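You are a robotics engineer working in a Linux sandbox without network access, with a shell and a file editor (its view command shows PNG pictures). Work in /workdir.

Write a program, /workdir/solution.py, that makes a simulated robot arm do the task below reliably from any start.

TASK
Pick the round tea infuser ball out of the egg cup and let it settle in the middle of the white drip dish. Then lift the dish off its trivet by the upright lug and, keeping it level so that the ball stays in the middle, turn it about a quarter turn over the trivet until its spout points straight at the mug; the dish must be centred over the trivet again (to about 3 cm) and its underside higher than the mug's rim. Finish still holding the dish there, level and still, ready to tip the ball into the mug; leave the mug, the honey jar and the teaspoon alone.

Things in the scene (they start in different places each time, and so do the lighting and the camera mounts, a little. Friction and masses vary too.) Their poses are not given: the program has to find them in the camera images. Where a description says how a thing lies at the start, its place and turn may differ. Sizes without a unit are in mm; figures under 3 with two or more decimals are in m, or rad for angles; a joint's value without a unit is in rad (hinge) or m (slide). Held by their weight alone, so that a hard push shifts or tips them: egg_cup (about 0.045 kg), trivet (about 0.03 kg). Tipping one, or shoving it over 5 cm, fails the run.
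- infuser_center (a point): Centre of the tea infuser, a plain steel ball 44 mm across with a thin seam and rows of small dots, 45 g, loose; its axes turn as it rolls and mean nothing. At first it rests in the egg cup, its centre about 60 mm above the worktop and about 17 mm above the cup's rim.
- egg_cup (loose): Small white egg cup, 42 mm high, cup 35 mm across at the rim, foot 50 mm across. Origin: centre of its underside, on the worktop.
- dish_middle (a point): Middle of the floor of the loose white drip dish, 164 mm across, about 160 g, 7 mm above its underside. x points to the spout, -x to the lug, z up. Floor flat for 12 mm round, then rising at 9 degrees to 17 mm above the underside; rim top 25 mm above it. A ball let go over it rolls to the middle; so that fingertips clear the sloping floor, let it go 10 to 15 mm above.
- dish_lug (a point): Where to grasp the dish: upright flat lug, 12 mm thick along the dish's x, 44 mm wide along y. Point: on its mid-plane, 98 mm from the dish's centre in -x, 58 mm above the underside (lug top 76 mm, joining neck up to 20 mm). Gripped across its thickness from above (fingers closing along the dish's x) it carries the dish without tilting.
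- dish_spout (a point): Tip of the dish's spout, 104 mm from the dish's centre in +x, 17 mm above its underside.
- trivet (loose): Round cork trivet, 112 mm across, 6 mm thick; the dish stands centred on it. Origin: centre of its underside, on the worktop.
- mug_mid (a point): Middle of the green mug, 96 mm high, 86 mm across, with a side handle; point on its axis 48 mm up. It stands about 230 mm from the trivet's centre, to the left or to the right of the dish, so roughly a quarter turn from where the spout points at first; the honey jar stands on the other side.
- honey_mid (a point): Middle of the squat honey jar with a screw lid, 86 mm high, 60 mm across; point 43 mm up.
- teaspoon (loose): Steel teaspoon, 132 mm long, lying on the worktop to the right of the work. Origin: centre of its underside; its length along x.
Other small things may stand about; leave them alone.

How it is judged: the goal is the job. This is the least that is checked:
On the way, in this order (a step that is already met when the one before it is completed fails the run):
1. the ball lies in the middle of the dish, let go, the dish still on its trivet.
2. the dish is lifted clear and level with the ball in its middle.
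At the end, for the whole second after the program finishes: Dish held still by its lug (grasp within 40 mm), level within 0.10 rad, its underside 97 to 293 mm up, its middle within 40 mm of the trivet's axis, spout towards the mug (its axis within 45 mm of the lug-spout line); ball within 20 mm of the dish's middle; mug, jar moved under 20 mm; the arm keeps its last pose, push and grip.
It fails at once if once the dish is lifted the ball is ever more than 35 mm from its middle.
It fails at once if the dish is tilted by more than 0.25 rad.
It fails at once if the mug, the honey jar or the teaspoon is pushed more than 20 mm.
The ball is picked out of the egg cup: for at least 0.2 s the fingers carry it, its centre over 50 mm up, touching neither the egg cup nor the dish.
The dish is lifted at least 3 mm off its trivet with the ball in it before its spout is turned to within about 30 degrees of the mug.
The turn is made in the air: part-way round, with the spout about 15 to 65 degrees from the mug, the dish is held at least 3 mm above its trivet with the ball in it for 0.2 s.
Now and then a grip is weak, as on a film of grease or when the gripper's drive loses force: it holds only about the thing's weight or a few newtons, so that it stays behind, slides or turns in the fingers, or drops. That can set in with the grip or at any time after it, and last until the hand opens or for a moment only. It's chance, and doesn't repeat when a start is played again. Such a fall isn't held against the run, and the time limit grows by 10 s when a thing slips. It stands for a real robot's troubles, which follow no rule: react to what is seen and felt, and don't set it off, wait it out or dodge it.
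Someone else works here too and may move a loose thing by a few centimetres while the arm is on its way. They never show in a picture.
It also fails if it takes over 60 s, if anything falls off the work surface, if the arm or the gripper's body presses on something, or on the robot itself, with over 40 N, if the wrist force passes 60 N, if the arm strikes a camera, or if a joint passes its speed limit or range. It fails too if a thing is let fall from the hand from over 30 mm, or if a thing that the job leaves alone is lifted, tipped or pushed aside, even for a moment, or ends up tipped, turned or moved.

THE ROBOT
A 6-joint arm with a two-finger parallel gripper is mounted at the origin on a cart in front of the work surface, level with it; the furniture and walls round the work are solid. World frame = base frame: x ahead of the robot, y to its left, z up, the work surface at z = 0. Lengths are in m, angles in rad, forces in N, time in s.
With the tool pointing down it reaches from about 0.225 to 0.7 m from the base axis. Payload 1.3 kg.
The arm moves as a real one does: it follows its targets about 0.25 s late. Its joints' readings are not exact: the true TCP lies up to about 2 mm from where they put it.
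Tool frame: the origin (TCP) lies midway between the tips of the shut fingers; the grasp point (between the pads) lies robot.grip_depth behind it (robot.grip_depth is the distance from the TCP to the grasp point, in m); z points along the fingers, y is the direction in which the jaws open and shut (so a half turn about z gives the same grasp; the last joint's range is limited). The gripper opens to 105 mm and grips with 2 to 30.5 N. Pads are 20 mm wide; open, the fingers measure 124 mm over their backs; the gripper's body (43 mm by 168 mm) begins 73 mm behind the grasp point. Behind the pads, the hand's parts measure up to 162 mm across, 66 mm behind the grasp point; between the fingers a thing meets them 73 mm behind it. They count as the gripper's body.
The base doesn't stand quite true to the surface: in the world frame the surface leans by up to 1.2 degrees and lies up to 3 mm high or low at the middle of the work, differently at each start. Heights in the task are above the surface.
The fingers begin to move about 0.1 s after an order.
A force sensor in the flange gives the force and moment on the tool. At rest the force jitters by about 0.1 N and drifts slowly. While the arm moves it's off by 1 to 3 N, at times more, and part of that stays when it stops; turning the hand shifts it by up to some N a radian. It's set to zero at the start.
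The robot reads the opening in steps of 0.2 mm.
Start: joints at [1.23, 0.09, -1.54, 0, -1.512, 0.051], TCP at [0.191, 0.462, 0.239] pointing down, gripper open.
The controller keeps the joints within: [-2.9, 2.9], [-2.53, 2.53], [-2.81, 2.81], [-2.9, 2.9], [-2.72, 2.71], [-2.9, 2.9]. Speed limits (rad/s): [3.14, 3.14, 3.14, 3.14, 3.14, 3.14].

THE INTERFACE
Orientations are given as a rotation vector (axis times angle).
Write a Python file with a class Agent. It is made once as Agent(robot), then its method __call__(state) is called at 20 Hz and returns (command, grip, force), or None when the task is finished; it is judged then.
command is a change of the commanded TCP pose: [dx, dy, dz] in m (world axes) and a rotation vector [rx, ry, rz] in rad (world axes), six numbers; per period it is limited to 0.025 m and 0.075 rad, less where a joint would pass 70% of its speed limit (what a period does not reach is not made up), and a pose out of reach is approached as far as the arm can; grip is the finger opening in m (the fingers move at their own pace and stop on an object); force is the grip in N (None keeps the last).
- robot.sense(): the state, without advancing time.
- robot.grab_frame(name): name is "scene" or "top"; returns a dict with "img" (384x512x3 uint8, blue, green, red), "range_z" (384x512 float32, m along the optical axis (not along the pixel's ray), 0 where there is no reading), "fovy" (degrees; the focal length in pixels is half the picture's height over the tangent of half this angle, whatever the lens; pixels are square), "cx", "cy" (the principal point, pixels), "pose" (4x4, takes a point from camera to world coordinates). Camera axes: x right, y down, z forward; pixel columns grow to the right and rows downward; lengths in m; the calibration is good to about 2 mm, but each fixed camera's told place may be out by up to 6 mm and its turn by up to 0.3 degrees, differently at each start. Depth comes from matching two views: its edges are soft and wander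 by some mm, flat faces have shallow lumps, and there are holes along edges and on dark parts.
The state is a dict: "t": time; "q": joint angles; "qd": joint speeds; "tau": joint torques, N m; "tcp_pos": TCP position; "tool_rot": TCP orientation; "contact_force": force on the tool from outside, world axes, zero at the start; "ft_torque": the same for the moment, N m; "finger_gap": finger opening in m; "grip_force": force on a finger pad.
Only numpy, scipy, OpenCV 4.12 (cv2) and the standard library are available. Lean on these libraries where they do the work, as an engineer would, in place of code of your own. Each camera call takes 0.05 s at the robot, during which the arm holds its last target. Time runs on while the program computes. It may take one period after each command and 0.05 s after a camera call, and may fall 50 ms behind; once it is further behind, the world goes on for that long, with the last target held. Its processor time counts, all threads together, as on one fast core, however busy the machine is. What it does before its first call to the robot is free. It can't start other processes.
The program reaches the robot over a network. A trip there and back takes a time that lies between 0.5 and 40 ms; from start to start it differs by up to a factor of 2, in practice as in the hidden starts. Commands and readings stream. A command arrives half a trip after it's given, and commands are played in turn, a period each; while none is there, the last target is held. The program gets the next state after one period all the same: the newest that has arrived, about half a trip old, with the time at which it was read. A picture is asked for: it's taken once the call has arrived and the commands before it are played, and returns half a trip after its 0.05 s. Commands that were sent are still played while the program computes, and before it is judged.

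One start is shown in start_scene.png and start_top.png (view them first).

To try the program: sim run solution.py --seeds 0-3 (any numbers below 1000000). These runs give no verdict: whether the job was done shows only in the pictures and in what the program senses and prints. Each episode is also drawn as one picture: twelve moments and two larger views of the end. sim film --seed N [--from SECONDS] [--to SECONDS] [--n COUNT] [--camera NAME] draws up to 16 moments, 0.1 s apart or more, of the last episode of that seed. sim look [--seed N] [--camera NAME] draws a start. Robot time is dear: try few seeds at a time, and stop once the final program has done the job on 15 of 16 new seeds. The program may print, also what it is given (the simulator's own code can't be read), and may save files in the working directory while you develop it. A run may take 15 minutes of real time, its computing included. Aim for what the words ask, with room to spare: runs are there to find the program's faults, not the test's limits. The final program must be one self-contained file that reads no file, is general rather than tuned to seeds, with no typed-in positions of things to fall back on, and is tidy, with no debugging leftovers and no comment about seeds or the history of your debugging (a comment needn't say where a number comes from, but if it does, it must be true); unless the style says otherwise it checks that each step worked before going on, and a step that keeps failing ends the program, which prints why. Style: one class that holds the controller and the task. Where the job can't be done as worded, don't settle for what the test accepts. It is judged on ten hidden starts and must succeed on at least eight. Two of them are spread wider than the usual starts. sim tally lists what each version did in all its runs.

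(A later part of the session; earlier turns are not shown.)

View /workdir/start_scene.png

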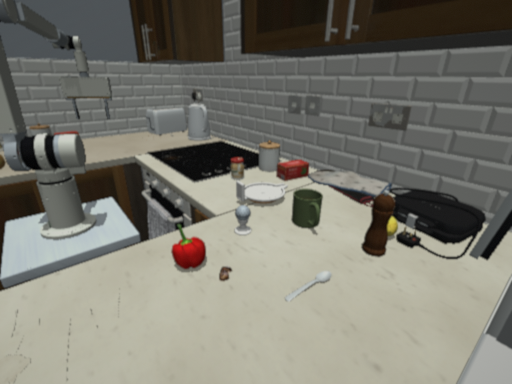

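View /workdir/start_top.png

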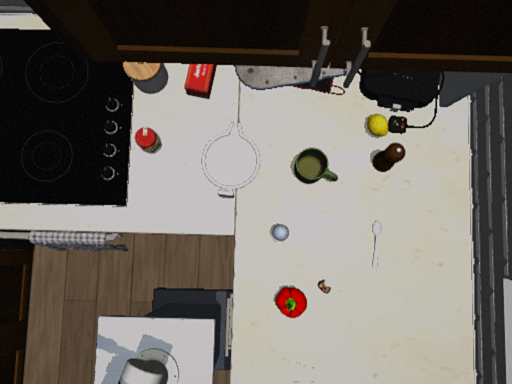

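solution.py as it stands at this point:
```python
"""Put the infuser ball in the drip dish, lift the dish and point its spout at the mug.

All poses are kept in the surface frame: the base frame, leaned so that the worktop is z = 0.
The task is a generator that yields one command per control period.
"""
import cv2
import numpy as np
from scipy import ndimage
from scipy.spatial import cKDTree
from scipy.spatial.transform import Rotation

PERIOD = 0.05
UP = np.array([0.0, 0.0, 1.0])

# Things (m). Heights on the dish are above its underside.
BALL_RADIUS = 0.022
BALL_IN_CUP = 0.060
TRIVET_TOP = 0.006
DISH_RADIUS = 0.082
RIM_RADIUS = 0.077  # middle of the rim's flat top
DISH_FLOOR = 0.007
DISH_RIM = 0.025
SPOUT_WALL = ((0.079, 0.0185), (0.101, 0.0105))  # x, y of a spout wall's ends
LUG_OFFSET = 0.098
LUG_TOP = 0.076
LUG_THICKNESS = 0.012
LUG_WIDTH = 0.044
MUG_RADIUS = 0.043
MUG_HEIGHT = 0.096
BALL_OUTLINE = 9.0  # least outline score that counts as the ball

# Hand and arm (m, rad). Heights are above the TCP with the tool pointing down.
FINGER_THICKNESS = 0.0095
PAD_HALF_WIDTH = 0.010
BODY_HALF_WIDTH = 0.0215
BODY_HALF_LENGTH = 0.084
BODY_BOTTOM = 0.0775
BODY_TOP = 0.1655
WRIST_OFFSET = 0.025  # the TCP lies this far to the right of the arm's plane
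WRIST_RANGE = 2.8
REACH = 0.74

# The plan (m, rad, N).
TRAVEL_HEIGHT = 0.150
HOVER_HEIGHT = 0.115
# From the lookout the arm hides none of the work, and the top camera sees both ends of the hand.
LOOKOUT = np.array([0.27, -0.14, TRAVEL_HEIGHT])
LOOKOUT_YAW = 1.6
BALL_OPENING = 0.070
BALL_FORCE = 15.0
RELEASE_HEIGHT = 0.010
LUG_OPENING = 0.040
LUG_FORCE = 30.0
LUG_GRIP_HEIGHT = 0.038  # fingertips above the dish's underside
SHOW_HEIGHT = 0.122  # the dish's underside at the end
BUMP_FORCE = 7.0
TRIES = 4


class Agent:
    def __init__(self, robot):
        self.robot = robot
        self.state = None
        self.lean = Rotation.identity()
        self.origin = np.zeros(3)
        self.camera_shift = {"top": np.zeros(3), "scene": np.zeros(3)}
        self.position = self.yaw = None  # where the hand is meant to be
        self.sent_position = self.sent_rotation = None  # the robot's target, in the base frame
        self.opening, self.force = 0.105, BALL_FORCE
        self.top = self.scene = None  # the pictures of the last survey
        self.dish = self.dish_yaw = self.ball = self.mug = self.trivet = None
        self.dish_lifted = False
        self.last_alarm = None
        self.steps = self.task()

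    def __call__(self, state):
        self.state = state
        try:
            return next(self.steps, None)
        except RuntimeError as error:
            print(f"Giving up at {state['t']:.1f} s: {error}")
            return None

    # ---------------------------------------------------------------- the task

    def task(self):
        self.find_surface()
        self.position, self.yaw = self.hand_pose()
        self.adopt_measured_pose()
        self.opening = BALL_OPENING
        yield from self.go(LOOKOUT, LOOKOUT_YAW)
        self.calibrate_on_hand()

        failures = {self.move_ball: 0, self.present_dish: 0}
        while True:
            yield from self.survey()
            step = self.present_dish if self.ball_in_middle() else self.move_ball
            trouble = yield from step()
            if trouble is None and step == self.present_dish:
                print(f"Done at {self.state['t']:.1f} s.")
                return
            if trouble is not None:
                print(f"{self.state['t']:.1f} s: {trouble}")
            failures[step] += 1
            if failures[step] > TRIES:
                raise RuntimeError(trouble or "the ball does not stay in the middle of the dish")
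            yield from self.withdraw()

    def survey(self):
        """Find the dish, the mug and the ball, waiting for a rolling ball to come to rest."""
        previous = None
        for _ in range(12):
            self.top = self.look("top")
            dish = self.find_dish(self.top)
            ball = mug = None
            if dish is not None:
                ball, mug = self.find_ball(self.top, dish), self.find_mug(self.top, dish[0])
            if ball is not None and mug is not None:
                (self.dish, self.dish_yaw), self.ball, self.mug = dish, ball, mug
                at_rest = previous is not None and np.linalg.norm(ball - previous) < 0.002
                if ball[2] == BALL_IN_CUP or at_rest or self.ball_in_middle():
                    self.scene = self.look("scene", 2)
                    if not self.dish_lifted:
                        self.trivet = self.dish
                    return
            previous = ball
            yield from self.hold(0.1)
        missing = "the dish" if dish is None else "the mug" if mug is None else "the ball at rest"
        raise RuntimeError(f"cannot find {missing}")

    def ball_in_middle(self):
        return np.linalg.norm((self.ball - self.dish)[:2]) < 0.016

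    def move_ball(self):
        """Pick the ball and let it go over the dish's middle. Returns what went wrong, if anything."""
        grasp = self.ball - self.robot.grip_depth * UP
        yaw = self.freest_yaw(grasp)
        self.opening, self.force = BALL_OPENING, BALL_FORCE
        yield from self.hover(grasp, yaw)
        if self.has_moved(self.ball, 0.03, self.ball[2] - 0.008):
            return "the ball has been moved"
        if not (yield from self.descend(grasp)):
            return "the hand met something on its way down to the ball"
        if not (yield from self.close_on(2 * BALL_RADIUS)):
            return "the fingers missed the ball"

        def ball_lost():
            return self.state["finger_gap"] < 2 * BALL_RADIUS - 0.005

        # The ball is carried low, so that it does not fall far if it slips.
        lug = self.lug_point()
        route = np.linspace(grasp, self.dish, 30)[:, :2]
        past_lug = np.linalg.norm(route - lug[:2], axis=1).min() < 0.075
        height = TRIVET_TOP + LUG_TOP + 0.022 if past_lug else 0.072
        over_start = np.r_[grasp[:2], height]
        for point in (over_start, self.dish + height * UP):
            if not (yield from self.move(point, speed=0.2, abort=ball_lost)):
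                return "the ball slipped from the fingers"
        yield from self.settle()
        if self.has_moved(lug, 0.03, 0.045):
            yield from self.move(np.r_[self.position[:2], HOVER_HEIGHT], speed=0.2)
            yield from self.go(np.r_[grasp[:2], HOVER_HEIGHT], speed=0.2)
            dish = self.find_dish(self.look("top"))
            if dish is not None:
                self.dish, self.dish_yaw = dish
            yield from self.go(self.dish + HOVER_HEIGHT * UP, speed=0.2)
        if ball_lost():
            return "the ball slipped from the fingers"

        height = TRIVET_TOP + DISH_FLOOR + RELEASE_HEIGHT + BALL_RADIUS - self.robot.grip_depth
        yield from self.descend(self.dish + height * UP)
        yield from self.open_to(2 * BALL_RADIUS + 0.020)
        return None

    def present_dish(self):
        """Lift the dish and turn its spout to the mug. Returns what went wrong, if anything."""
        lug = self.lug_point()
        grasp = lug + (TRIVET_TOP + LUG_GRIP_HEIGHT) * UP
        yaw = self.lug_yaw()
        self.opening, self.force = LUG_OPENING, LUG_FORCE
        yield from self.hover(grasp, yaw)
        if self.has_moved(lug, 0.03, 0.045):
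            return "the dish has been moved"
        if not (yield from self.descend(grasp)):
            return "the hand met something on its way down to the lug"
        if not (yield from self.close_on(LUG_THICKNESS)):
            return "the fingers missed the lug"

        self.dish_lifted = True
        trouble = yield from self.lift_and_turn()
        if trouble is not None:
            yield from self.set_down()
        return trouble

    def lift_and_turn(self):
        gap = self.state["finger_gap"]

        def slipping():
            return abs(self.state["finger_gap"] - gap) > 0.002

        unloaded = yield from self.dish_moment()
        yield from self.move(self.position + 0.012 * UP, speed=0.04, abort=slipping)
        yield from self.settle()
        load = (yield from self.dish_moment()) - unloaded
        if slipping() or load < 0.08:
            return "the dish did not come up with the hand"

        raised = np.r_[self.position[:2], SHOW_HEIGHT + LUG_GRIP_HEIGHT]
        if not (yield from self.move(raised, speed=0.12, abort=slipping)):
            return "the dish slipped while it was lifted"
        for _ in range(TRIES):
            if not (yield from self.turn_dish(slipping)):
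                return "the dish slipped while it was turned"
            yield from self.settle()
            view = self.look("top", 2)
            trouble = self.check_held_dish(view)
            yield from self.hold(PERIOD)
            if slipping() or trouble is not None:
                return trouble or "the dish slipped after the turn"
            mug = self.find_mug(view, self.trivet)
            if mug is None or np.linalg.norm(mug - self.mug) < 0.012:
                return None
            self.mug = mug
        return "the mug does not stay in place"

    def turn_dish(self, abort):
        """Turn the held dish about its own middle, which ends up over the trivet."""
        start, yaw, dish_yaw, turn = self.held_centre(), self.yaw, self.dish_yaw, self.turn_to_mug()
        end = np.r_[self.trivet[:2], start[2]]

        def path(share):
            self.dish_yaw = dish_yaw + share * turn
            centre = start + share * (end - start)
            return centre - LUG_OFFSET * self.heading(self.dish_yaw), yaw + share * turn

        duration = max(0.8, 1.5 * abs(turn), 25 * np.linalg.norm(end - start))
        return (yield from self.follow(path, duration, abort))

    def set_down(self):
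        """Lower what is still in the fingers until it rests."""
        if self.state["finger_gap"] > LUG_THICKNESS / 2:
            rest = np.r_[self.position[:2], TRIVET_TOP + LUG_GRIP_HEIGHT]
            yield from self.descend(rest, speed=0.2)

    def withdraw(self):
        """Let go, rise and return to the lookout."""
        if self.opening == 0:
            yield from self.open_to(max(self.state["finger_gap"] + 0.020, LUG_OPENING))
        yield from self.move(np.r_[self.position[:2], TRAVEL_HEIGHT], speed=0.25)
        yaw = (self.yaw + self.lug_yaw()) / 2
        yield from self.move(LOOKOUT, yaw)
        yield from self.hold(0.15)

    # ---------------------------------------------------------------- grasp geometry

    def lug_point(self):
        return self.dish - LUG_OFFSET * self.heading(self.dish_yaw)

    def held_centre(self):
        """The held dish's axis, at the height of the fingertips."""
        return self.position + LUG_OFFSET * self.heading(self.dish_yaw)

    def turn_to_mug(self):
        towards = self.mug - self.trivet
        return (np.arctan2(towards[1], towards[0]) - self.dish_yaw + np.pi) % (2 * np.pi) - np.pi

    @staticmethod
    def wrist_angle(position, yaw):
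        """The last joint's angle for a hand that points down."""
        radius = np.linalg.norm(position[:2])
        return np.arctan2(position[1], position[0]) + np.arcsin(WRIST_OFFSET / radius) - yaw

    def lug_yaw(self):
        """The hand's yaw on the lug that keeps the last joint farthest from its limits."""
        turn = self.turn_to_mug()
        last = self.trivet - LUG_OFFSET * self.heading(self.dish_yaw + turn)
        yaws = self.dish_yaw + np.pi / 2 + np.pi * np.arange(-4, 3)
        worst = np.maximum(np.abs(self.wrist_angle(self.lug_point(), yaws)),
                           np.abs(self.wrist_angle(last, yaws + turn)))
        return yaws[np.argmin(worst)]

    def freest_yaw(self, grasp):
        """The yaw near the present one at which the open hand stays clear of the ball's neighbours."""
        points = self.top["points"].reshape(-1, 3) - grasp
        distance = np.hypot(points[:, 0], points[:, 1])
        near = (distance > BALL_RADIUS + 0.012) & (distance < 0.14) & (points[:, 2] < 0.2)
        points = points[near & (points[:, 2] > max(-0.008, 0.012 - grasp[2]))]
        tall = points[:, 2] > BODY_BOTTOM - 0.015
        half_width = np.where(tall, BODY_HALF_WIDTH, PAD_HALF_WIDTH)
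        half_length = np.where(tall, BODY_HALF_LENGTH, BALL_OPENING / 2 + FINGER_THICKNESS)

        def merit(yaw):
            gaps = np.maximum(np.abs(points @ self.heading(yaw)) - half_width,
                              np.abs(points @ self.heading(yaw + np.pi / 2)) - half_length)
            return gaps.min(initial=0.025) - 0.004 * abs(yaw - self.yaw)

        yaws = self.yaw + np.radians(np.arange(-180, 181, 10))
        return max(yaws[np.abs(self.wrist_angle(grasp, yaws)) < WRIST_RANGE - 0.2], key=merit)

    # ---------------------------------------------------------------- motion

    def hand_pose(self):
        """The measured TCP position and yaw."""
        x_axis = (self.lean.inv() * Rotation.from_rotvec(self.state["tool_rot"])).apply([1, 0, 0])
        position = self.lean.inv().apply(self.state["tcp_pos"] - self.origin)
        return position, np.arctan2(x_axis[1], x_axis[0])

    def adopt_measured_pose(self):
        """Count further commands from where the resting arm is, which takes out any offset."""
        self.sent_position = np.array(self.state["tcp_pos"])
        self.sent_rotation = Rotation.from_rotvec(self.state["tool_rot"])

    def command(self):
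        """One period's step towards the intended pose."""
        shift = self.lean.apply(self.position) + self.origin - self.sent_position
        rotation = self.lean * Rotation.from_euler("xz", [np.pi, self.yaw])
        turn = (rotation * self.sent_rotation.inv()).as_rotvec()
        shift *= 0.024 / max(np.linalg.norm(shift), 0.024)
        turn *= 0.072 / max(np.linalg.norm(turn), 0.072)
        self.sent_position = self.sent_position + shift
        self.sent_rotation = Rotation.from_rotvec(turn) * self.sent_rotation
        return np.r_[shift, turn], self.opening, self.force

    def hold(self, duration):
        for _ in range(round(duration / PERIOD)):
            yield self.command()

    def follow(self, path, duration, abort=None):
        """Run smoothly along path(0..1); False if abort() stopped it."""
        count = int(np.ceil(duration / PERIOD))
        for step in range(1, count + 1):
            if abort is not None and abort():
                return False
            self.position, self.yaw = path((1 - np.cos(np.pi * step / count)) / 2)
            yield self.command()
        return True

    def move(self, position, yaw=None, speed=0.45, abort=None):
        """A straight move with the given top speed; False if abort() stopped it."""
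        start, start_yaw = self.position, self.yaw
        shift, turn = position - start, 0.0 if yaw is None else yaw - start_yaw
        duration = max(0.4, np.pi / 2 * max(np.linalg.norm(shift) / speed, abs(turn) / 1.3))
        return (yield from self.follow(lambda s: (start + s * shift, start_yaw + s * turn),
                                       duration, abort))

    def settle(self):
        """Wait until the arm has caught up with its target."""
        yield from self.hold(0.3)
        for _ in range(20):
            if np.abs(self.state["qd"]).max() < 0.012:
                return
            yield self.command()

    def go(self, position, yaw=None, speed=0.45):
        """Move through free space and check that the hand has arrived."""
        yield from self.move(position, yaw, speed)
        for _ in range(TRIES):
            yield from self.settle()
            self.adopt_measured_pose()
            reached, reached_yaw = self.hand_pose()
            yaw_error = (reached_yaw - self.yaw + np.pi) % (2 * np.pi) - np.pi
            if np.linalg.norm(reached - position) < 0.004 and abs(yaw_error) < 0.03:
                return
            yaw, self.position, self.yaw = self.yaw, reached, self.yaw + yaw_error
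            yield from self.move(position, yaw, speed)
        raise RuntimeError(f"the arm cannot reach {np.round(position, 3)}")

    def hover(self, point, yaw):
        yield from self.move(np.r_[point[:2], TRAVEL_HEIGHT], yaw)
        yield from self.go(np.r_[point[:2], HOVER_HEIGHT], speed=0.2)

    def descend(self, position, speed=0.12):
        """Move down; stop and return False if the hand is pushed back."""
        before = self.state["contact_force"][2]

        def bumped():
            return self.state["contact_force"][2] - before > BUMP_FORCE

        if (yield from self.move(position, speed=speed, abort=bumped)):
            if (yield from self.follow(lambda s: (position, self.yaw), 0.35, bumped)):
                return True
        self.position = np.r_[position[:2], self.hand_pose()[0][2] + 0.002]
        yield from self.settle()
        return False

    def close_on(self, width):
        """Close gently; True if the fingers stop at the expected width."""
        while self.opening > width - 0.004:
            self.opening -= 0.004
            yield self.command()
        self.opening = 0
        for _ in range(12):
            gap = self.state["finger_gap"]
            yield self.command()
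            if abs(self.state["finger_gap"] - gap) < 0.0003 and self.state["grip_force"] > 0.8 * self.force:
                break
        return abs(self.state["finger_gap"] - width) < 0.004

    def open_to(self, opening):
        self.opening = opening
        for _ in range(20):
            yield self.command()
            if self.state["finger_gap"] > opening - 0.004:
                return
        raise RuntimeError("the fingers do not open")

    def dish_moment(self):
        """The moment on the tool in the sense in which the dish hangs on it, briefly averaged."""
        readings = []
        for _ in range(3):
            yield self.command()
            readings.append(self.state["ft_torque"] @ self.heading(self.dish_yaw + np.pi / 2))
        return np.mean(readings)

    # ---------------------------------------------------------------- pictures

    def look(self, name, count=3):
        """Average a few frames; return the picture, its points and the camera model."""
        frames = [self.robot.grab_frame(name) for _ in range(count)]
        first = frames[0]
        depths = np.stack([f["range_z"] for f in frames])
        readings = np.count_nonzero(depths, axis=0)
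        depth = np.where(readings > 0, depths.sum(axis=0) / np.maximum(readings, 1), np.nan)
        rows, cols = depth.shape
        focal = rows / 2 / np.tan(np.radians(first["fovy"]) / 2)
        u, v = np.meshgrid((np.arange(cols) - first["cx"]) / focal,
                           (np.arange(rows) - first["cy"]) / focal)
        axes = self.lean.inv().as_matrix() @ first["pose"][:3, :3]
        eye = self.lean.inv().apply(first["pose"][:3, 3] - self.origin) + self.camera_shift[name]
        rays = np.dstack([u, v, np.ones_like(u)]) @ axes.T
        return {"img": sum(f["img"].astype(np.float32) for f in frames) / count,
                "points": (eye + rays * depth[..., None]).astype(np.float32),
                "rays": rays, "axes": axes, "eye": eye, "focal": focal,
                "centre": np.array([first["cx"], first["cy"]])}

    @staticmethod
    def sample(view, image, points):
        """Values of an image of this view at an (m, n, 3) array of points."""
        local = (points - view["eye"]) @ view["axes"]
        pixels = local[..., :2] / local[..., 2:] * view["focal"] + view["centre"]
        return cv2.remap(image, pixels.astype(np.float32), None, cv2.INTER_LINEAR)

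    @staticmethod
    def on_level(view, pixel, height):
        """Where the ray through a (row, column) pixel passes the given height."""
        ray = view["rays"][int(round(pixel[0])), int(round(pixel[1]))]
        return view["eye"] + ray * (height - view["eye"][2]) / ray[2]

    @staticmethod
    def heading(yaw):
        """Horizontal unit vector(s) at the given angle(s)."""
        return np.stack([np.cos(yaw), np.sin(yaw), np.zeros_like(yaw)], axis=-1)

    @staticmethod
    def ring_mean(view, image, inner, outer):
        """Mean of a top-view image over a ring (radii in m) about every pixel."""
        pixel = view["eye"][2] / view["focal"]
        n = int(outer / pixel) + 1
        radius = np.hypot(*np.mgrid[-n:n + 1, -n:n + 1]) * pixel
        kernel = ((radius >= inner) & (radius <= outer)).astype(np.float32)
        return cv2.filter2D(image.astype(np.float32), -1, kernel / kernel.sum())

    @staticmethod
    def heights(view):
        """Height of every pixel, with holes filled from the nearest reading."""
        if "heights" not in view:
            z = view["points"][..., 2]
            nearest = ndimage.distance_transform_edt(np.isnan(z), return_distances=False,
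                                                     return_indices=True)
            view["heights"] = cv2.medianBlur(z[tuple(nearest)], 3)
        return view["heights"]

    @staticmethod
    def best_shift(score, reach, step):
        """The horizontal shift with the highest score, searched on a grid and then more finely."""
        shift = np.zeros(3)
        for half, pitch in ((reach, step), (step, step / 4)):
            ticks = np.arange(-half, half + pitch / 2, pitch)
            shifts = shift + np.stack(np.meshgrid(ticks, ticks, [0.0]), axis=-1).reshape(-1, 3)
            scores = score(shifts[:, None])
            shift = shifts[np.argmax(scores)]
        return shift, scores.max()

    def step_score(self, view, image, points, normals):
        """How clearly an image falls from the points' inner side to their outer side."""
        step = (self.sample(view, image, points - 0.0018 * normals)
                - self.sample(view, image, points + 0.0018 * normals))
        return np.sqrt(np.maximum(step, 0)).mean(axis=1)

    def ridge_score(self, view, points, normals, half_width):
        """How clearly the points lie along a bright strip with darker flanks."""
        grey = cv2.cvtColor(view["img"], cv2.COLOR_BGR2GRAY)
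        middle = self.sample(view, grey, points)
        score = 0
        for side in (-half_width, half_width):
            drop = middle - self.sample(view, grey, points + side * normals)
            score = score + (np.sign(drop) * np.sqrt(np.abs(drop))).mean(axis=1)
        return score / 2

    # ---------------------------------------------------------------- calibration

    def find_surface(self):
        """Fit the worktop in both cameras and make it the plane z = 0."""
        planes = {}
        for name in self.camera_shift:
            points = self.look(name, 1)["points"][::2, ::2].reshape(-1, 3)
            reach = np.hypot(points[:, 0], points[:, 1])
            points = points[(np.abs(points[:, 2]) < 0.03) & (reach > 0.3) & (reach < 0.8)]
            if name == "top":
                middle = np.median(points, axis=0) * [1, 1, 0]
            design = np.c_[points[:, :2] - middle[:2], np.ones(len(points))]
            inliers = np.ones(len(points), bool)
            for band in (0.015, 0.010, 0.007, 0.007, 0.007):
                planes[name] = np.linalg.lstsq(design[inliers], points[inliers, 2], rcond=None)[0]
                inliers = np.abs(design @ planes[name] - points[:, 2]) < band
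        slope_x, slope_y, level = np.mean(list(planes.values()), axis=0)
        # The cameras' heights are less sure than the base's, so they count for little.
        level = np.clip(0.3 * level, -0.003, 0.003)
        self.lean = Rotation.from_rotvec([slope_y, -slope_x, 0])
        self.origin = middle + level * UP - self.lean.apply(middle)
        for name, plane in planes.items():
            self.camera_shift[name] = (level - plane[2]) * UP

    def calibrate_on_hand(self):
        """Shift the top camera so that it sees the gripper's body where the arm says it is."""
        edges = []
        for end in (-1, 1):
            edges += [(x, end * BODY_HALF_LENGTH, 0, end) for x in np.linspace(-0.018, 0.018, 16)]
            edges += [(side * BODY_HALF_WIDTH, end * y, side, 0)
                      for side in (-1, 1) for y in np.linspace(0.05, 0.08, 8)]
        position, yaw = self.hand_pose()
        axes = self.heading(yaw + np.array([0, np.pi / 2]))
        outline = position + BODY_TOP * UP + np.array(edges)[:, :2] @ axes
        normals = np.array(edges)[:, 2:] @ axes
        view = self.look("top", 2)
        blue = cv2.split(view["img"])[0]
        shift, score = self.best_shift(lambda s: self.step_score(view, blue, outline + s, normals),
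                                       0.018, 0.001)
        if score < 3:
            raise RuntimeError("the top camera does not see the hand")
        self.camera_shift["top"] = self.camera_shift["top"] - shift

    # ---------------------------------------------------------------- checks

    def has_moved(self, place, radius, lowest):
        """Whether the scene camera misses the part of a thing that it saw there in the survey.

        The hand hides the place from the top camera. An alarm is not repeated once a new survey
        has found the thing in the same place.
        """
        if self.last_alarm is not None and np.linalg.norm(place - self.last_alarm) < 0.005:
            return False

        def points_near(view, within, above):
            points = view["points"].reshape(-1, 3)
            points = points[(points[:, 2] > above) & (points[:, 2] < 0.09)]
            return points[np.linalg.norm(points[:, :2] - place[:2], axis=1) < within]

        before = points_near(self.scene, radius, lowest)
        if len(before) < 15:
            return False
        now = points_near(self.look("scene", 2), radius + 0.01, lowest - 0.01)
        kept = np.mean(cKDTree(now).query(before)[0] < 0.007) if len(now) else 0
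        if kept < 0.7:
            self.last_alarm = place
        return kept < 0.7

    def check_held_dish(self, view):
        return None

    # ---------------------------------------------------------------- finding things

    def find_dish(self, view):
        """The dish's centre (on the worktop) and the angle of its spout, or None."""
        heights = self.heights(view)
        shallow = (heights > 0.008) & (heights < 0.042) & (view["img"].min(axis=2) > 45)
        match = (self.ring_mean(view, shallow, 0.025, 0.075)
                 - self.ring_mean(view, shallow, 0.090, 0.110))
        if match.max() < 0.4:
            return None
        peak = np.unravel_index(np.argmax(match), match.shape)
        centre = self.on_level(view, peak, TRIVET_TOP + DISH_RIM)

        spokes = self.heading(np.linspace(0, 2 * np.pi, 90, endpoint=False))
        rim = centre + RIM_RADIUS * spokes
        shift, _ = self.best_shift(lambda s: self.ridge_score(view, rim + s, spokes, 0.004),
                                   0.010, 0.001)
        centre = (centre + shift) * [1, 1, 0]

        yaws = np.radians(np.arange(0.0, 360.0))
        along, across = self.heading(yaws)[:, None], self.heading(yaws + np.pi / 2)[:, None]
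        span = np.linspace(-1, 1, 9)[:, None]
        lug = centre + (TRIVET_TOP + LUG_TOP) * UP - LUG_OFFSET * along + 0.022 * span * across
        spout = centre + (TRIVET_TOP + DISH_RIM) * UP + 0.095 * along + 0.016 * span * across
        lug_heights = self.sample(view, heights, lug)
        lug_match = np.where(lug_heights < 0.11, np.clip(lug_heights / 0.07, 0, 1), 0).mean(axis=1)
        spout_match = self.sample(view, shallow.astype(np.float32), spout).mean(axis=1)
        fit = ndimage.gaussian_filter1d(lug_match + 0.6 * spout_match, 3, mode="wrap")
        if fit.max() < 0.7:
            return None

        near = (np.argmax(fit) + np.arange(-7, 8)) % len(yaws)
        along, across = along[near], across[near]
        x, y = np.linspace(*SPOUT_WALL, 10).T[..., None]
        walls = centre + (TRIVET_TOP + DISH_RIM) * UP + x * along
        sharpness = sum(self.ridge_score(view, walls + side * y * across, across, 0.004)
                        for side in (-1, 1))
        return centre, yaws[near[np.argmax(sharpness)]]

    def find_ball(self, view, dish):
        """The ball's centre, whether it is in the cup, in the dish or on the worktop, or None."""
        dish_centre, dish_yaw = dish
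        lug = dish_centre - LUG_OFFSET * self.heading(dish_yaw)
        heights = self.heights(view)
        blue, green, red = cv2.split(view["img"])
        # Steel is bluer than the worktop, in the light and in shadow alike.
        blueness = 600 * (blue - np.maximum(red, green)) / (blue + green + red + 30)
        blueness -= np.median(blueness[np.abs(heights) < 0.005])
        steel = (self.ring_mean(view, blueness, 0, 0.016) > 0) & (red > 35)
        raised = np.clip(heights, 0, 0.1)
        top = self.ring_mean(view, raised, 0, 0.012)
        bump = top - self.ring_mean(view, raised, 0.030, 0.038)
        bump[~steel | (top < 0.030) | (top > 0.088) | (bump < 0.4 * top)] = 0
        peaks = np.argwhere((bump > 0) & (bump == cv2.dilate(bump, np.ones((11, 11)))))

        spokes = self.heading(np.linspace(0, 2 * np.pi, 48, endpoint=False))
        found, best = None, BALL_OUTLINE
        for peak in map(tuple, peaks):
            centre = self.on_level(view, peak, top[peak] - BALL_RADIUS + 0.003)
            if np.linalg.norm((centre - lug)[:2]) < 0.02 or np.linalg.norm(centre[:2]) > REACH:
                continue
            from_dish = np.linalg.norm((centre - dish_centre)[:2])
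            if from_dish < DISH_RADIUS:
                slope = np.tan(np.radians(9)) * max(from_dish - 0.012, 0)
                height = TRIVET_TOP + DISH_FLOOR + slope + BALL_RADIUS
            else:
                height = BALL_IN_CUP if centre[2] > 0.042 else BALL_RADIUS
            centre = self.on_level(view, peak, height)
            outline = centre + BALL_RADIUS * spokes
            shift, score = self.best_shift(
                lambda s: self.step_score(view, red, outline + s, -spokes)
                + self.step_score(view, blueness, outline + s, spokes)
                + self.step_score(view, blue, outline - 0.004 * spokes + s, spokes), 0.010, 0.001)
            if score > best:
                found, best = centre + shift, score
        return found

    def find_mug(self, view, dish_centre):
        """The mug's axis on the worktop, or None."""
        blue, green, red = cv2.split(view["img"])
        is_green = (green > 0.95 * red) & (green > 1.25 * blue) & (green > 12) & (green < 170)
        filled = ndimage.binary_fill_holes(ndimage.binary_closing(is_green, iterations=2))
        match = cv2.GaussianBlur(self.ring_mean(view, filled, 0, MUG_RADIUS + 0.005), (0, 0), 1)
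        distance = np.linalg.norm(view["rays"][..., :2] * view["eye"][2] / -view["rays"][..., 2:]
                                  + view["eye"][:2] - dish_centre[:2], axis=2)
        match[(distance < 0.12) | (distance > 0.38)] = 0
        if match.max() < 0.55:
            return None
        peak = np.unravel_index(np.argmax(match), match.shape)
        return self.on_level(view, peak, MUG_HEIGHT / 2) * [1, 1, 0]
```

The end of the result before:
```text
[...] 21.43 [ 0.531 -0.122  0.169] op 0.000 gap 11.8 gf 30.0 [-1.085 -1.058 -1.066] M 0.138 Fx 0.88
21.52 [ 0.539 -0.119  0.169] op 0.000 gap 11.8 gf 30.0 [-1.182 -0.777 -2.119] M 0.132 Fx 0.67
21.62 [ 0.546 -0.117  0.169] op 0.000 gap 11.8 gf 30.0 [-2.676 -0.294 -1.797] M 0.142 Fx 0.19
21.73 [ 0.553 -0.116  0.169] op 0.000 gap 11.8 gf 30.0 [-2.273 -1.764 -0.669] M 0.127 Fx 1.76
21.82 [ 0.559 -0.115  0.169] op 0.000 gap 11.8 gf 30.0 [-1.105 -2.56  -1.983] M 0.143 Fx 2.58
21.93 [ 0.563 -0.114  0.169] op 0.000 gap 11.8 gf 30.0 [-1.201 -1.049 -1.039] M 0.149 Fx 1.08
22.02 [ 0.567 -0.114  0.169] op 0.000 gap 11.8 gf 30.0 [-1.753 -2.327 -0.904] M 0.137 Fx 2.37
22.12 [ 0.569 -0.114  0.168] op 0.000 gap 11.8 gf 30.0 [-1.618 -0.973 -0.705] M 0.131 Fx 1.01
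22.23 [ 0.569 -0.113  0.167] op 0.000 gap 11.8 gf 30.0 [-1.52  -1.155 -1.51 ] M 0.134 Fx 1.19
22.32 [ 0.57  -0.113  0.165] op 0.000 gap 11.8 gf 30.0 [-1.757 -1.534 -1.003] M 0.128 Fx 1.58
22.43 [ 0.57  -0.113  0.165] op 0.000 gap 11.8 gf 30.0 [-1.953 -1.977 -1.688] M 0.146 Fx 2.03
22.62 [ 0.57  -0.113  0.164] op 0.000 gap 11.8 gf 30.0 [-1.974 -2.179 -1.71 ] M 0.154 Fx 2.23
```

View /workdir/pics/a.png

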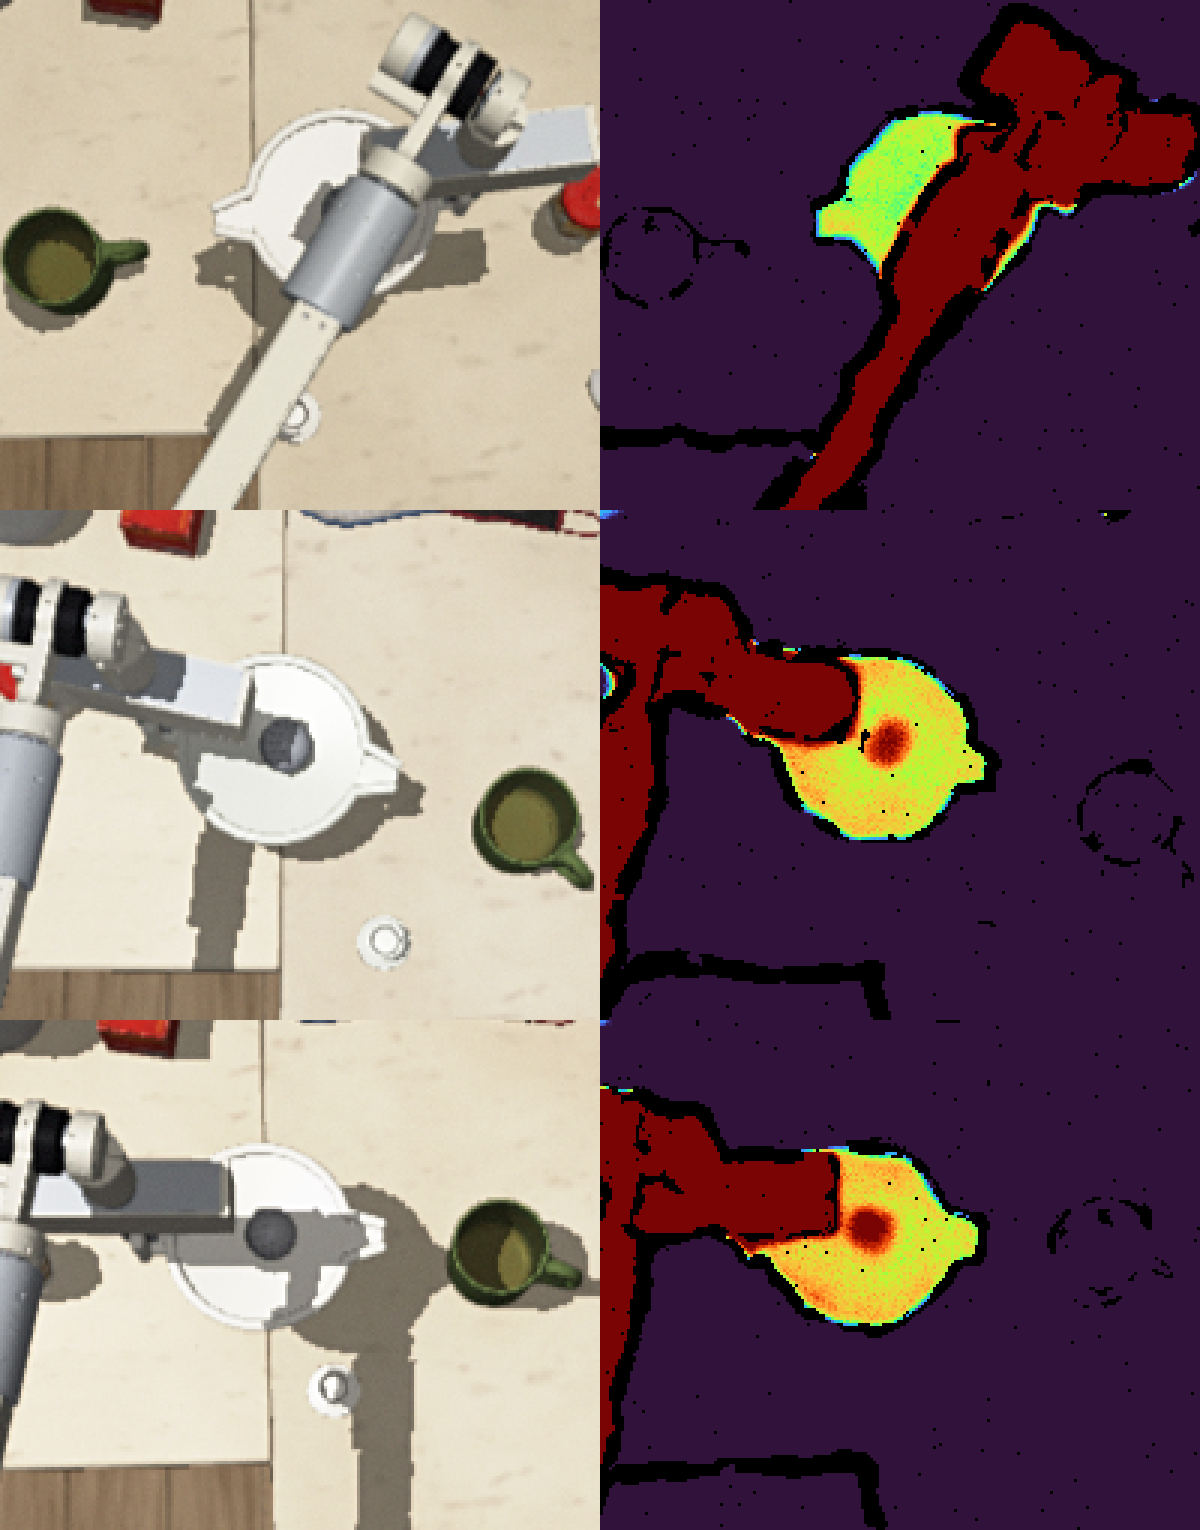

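```bash
cd /workdir; python3 - <<'E'
s=open('solution.py').read()
def rep(a,b):
    global s
    assert s.count(a)==1,a
    s=s.replace(a,b)
rep("BALL_OUTLINE = 9.0 ","BALL_OUTLINE = 11.5 ")
rep('''        bump[~steel | (top < 0.030) | (top > 0.088) | (bump < 0.4 * top)] = 0
''','''        by_arm = cv2.dilate(heights, np.ones((11, 11))) > 0.11
        bump[~steel | by_arm | (top < 0.030) | (top > 0.088) | (bump < 0.4 * top)] = 0
''')
rep('''        if not (yield from self.close_on(LUG_THICKNESS)):
''','''        unloaded = yield from self.dish_moment()
        if not (yield from self.close_on(LUG_THICKNESS)):
''')
rep("self.lift_and_turn()","self.lift_and_turn(unloaded)")
rep("lift_and_turn(self)","lift_and_turn(self, unloaded)")
rep('''        unloaded = yield from self.dish_moment()
        yield from self.move(self.position + 0.012''','''        yield from self.move(self.position + 0.012''')
rep('gap) > 0.002','gap) > 0.0015')
rep("load < 0.08","load < 0.06")
rep('''        for point in (over_start, self.dish + height * UP):
            if not (yield from self.move(point, speed=0.2, abort=ball_lost)):
''','''        for point, speed in ((over_start, 0.1), (self.dish + height * UP, 0.2)):
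            if not (yield from self.move(point, speed=speed, abort=ball_lost)):
''')
rep('''        return None

    # ---------------------------------------------------------------- finding things''','''        """Compare the held dish and its ball with the survey. Returns what is wrong, if anything."""
        underside = self.held_centre() - LUG_GRIP_HEIGHT * UP
        resting = self.dish + TRIVET_TOP * UP
        sag = self.dish_sag(view, underside)
        if sag is None or sag > 0.010:
            return "the dish has sunk in the fingers"

        ball = underside + (DISH_FLOOR + BALL_RADIUS) * UP
        before = self.ball_cap(self.scene, self.ball)
        now = self.ball_cap(self.look("scene", 2), ball)
        if before is not None and now is not None and np.linalg.norm(now - before) > 0.018:
            return "the ball is off the middle of the dish"
        return None

    def dish_sag(self, view, underside):
        """How far the spout half of the dish's floor lies below where it should be, or None."""
        points = view["points"].reshape(-1, 3) - underside
        points = points[np.abs(points[:, 2]) < 0.05]
        radius = np.hypot(points[:, 0], points[:, 1])
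        floor = (radius > 0.038) & (radius < 0.068) & (points @ self.heading(self.dish_yaw) > 0)
        if floor.sum() < 40:
            return None
        return np.median(DISH_FLOOR + self.floor_rise(radius[floor]) - points[floor, 2])

    @staticmethod
    def floor_rise(radius):
        """Height of the dish's floor above its middle."""
        return np.tan(np.radians(9)) * np.maximum(radius - 0.012, 0)

    @staticmethod
    def ball_cap(view, centre):
        """Horizontal offset of the ball's visible top from its expected centre, or None if hidden."""
        points = view["points"].reshape(-1, 3) - centre
        points = points[(points[:, 2] > 0.006) & (points[:, 2] < 0.03), :2]
        points = points[np.linalg.norm(points, axis=1) < 0.055]
        return np.median(points, axis=0) if len(points) >= 20 else None

    # ---------------------------------------------------------------- finding things''')
rep("        resting = self.dish + TRIVET_TOP * UP\n","")
rep('''                slope = np.tan(np.radians(9)) * max(from_dish - 0.012, 0)
                height = TRIVET_TOP + DISH_FLOOR + slope + BALL_RADIUS
''','''                height = TRIVET_TOP + DISH_FLOOR + self.floor_rise(from_dish) + BALL_RADIUS
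''')
open('solution.py','w').write(s)
m=open('mk.py').read()
m=m.replace("s+='''","""s=s.replace("        if sag is None or","        print('  sag',sag)\\n        if sag is None or")
s=s.replace("        if before is not None and now","        print('  cap',before,now)\\n        if before is not None and now")
s+='''""",1).replace("score>6","score>9")
open('mk.py','w').write(m)
E
python3 mk.py; sim run dev.py --seeds 3-10
```

```text
seed 3: ran (23.79 s, 0.2 s of it while the program computed)
  peaks (forces smoothed over 0.04 s; joint_speed as a share of its limit): {'wrist_N': 2.43, 'joint_speed': 0.6}
  printed:
    cal [ 2. -4.  0.] 9.137268
      cand [ 0.437 -0.299  0.06 ] 17.8
      cand [ 0.437 -0.299  0.06 ] 17.8
    3.3 survey dish [ 0.526 -0.207] 0.12 ball [ 0.437 -0.299  0.06 ] mug [ 0.568 -0.415]
      kept 102 0.98
      kept 95 0.99
      cand [ 0.523 -0.207  0.035] 17.7
    13.1 survey dish [ 0.526 -0.207] 0.12 ball [ 0.523 -0.207  0.035] mug [ 0.568 -0.415]
      kept 94 0.99
      load 0.19 0.01178
      sag 0.0010594001071881267
      cap [-0.005 -0.006] [-0.015 -0.01 ]
    Done at 22.5 s.
    data/r_15231747509.pkl
seed 4: ran (25.92 s, 0.24 s of it while the program computed)
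  peaks (forces smoothed over 0.04 s; joint_speed as a share of its limit): {'wrist_N': 2.02, 'joint_speed': 0.57}
  printed:
    cal [-2.75  2.    0.  ] 9.68959
      cand [ 0.479 -0.298  0.06 ] 18.6
      cand [ 0.479 -0.298  0.06 ] 18.6
    3.3 survey dish [ 0.605 -0.201] 6.06 ball [ 0.479 -0.298  0.06 ] mug [0.672 0.048]
      kept 121 0.97
      kept 50 0.9
      cand [ 0.602 -0.202  0.035] 17.2
    13.7 survey dish [ 0.605 -0.201] 6.06 ball [ 0.602 -0.202  0.035] mug [0.672 0.048]
      kept 52 0.87
      load 0.152 0.01178
      sag -4.893952100085315e-05
      cap [-0.011 -0.003] [-0.018 -0.013]
    Done at 24.6 s.
    data/r_15241357719.pkl
seed 5: ran (24.25 s, 0.26 s of it while the program computed)
  peaks (forces smoothed over 0.04 s; joint_speed as a share of its limit): {'wrist_N': 2.43, 'joint_speed': 0.59}
  printed:
    cal [ 2.   -0.75  0.  ] 9.765662
      cand [ 0.399 -0.336  0.06 ] 17.8
      cand [ 0.399 -0.336  0.06 ] 17.8
    3.3 survey dish [ 0.525 -0.21 ] 6.25 ball [ 0.399 -0.336  0.06 ] mug [ 0.529 -0.421]
      kept 150 0.97
      kept 90 0.99
      cand [ 0.522 -0.211  0.035] 15.2
      cand [ 0.39  -0.329  0.022] 10.2
    13.5 survey dish [ 0.525 -0.21 ] 6.25 ball [ 0.522 -0.211  0.035] mug [ 0.529 -0.421]
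      kept 89 0.93
      load 0.114 0.01178
      sag 0.003602134009334186
      cap [-0.006 -0.008] [-0.014 -0.013]
    Done at 22.9 s.
    data/r_15240272011.pkl
seed 6: ran (24.81 s, 0.12 s of it while the program computed)
  peaks (forces smoothed over 0.04 s; joint_speed as a share of its limit): {'wrist_N': 2.23, 'joint_speed': 0.58}
  printed:
    cal [ 0.5  -2.75  0.  ] 8.859341
      cand [ 0.433 -0.281  0.06 ] 15.6
      cand [ 0.433 -0.281  0.06 ] 15.6
    3.3 survey dish [ 0.589 -0.214] 6.2 ball [ 0.433 -0.281  0.06 ] mug [ 0.556 -0.421]
      kept 126 0.97
      kept 72 0.89
      cand [ 0.589 -0.213  0.035] 15.0
    13.6 survey dish [ 0.59  -0.214] 6.2 ball [ 0.589 -0.213  0.035] mug [ 0.556 -0.421]
      kept 83 0.96
      load 0.208 0.01178
      sag 0.0001222181277785936
      cap [-0.006 -0.004] [-0.015 -0.009]
    Done at 23.5 s.
    data/r_15242193442.pkl
seed 7: ran (23.29 s, 0.05 s of it while the program computed)
  peaks (forces smoothed over 0.04 s; joint_speed as a share of its limit): {'wrist_N': 2.41, 'joint_speed': 0.6}
  printed:
    cal [1. 0. 0.] 9.01011
      cand [ 0.47  -0.337  0.06 ] 16.1
      cand [ 0.47  -0.337  0.06 ] 16.1
    3.2 survey dish [ 0.553 -0.202] 6.25 ball [ 0.47  -0.337  0.06 ] mug [ 0.567 -0.411]
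      kept 121 1.0
      kept 78 0.97
      cand [ 0.555 -0.201  0.035] 15.8
    12.5 survey dish [ 0.553 -0.202] 6.25 ball [ 0.555 -0.201  0.035] mug [ 0.567 -0.411]
      kept 75 0.96
      load 0.185 0.01178
      sag -0.000628253972844401
      cap [-0.007 -0.01 ] [-0.016 -0.016]
    Done at 22.0 s.
    data/r_15288301486.pkl
seed 8: ran (23.88 s, 0.19 s of it while the program computed)
  peaks (forces smoothed over 0.04 s; joint_speed as a share of its limit): {'wrist_N': 1.95, 'joint_speed': 0.58}
  printed:
    cal [ 0.5 -2.   0. ] 10.863868
      cand [ 0.349 -0.413  0.06 ] 18.7
      cand [ 0.349 -0.413  0.06 ] 18.7
    3.3 survey dish [ 0.529 -0.295] 5.97 ball [ 0.349 -0.413  0.06 ] mug [ 0.484 -0.509]
      kept 171 0.99
      kept 62 0.95
      cand [ 0.527 -0.295  0.035] 15.3
      cand [ 0.343 -0.404  0.022] 9.5
    13.2 survey dish [ 0.528 -0.294] 5.97 ball [ 0.527 -0.295  0.035] mug [ 0.484 -0.507]
      kept 55 0.95
      load 0.137 0.01178
      sag 0.00163962474702984
      cap [-0.001 -0.003] [-0.007 -0.014]
    Done at 22.6 s.
    data/r_15299497163.pkl
seed 9: ran (24.87 s, 0.15 s of it while the program computed)
  peaks (forces smoothed over 0.04 s; joint_speed as a share of its limit): {'wrist_N': 1.84, 'joint_speed': 0.57}
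  printed:
    cal [8.5 1.5 0. ] 11.298995
      cand [ 0.434 -0.38   0.06 ] 18.5
      cand [ 0.433 -0.38   0.06 ] 18.6
    3.3 survey dish [ 0.536 -0.247] 0.21 ball [ 0.433 -0.38   0.06 ] mug [ 0.545 -0.46 ]
      kept 154 0.99
      kept 101 0.97
      cand [ 0.534 -0.248  0.035] 16.6
    13.7 survey dish [ 0.536 -0.247] 0.21 ball [ 0.534 -0.248  0.035] mug [ 0.545 -0.46 ]
      kept 110 0.92
      load 0.142 0.01178
      sag 0.0018550620288341792
      cap [-0.008 -0.006] [-0.018 -0.017]
    Done at 23.6 s.
    data/r_15306756293.pkl
seed 10: ran (25.85 s, 0.21 s of it while the program computed)
  peaks (forces smoothed over 0.04 s; joint_speed as a share of its limit): {'wrist_N': 2.34, 'joint_speed': 0.58}
  printed:
    cal [1.25 0.25 0.  ] 7.7754188
      cand [ 0.39  -0.374  0.06 ] 16.4
      cand [ 0.39  -0.374  0.06 ] 16.4
    3.3 survey dish [ 0.512 -0.288] 5.97 ball [ 0.39  -0.374  0.06 ] mug [ 0.61  -0.044]
      kept 147 1.0
      kept 62 0.97
      cand [ 0.51  -0.288  0.035] 15.8
      cand [ 0.383 -0.366  0.022] 9.2
    13.6 survey dish [ 0.512 -0.288] 5.97 ball [ 0.51  -0.288  0.035] mug [ 0.61  -0.044]
      kept 58 0.93
      load 0.16 0.01178
      sag 0.001088072066560716
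      cap [-0.002 -0.005] [-0.012 -0.011]
    Done at 24.6 s.
    data/r_15300261858.pkl
seed 3 drawn, picture: /workdir/pics/film_24_3.png
seed 4 drawn, picture: /workdir/pics/film_24_4.png
seed 5 drawn, picture: /workdir/pics/film_24_5.png
seed 6 drawn, picture: /workdir/pics/film_24_6.png
seed 7 drawn, picture: /workdir/pics/film_24_7.png
seed 8 drawn, picture: /workdir/pics/film_24_8.png
seed 9 drawn, picture: /workdir/pics/film_24_9.png
seed 10 drawn, picture: /workdir/pics/film_24_10.png
8 run
```

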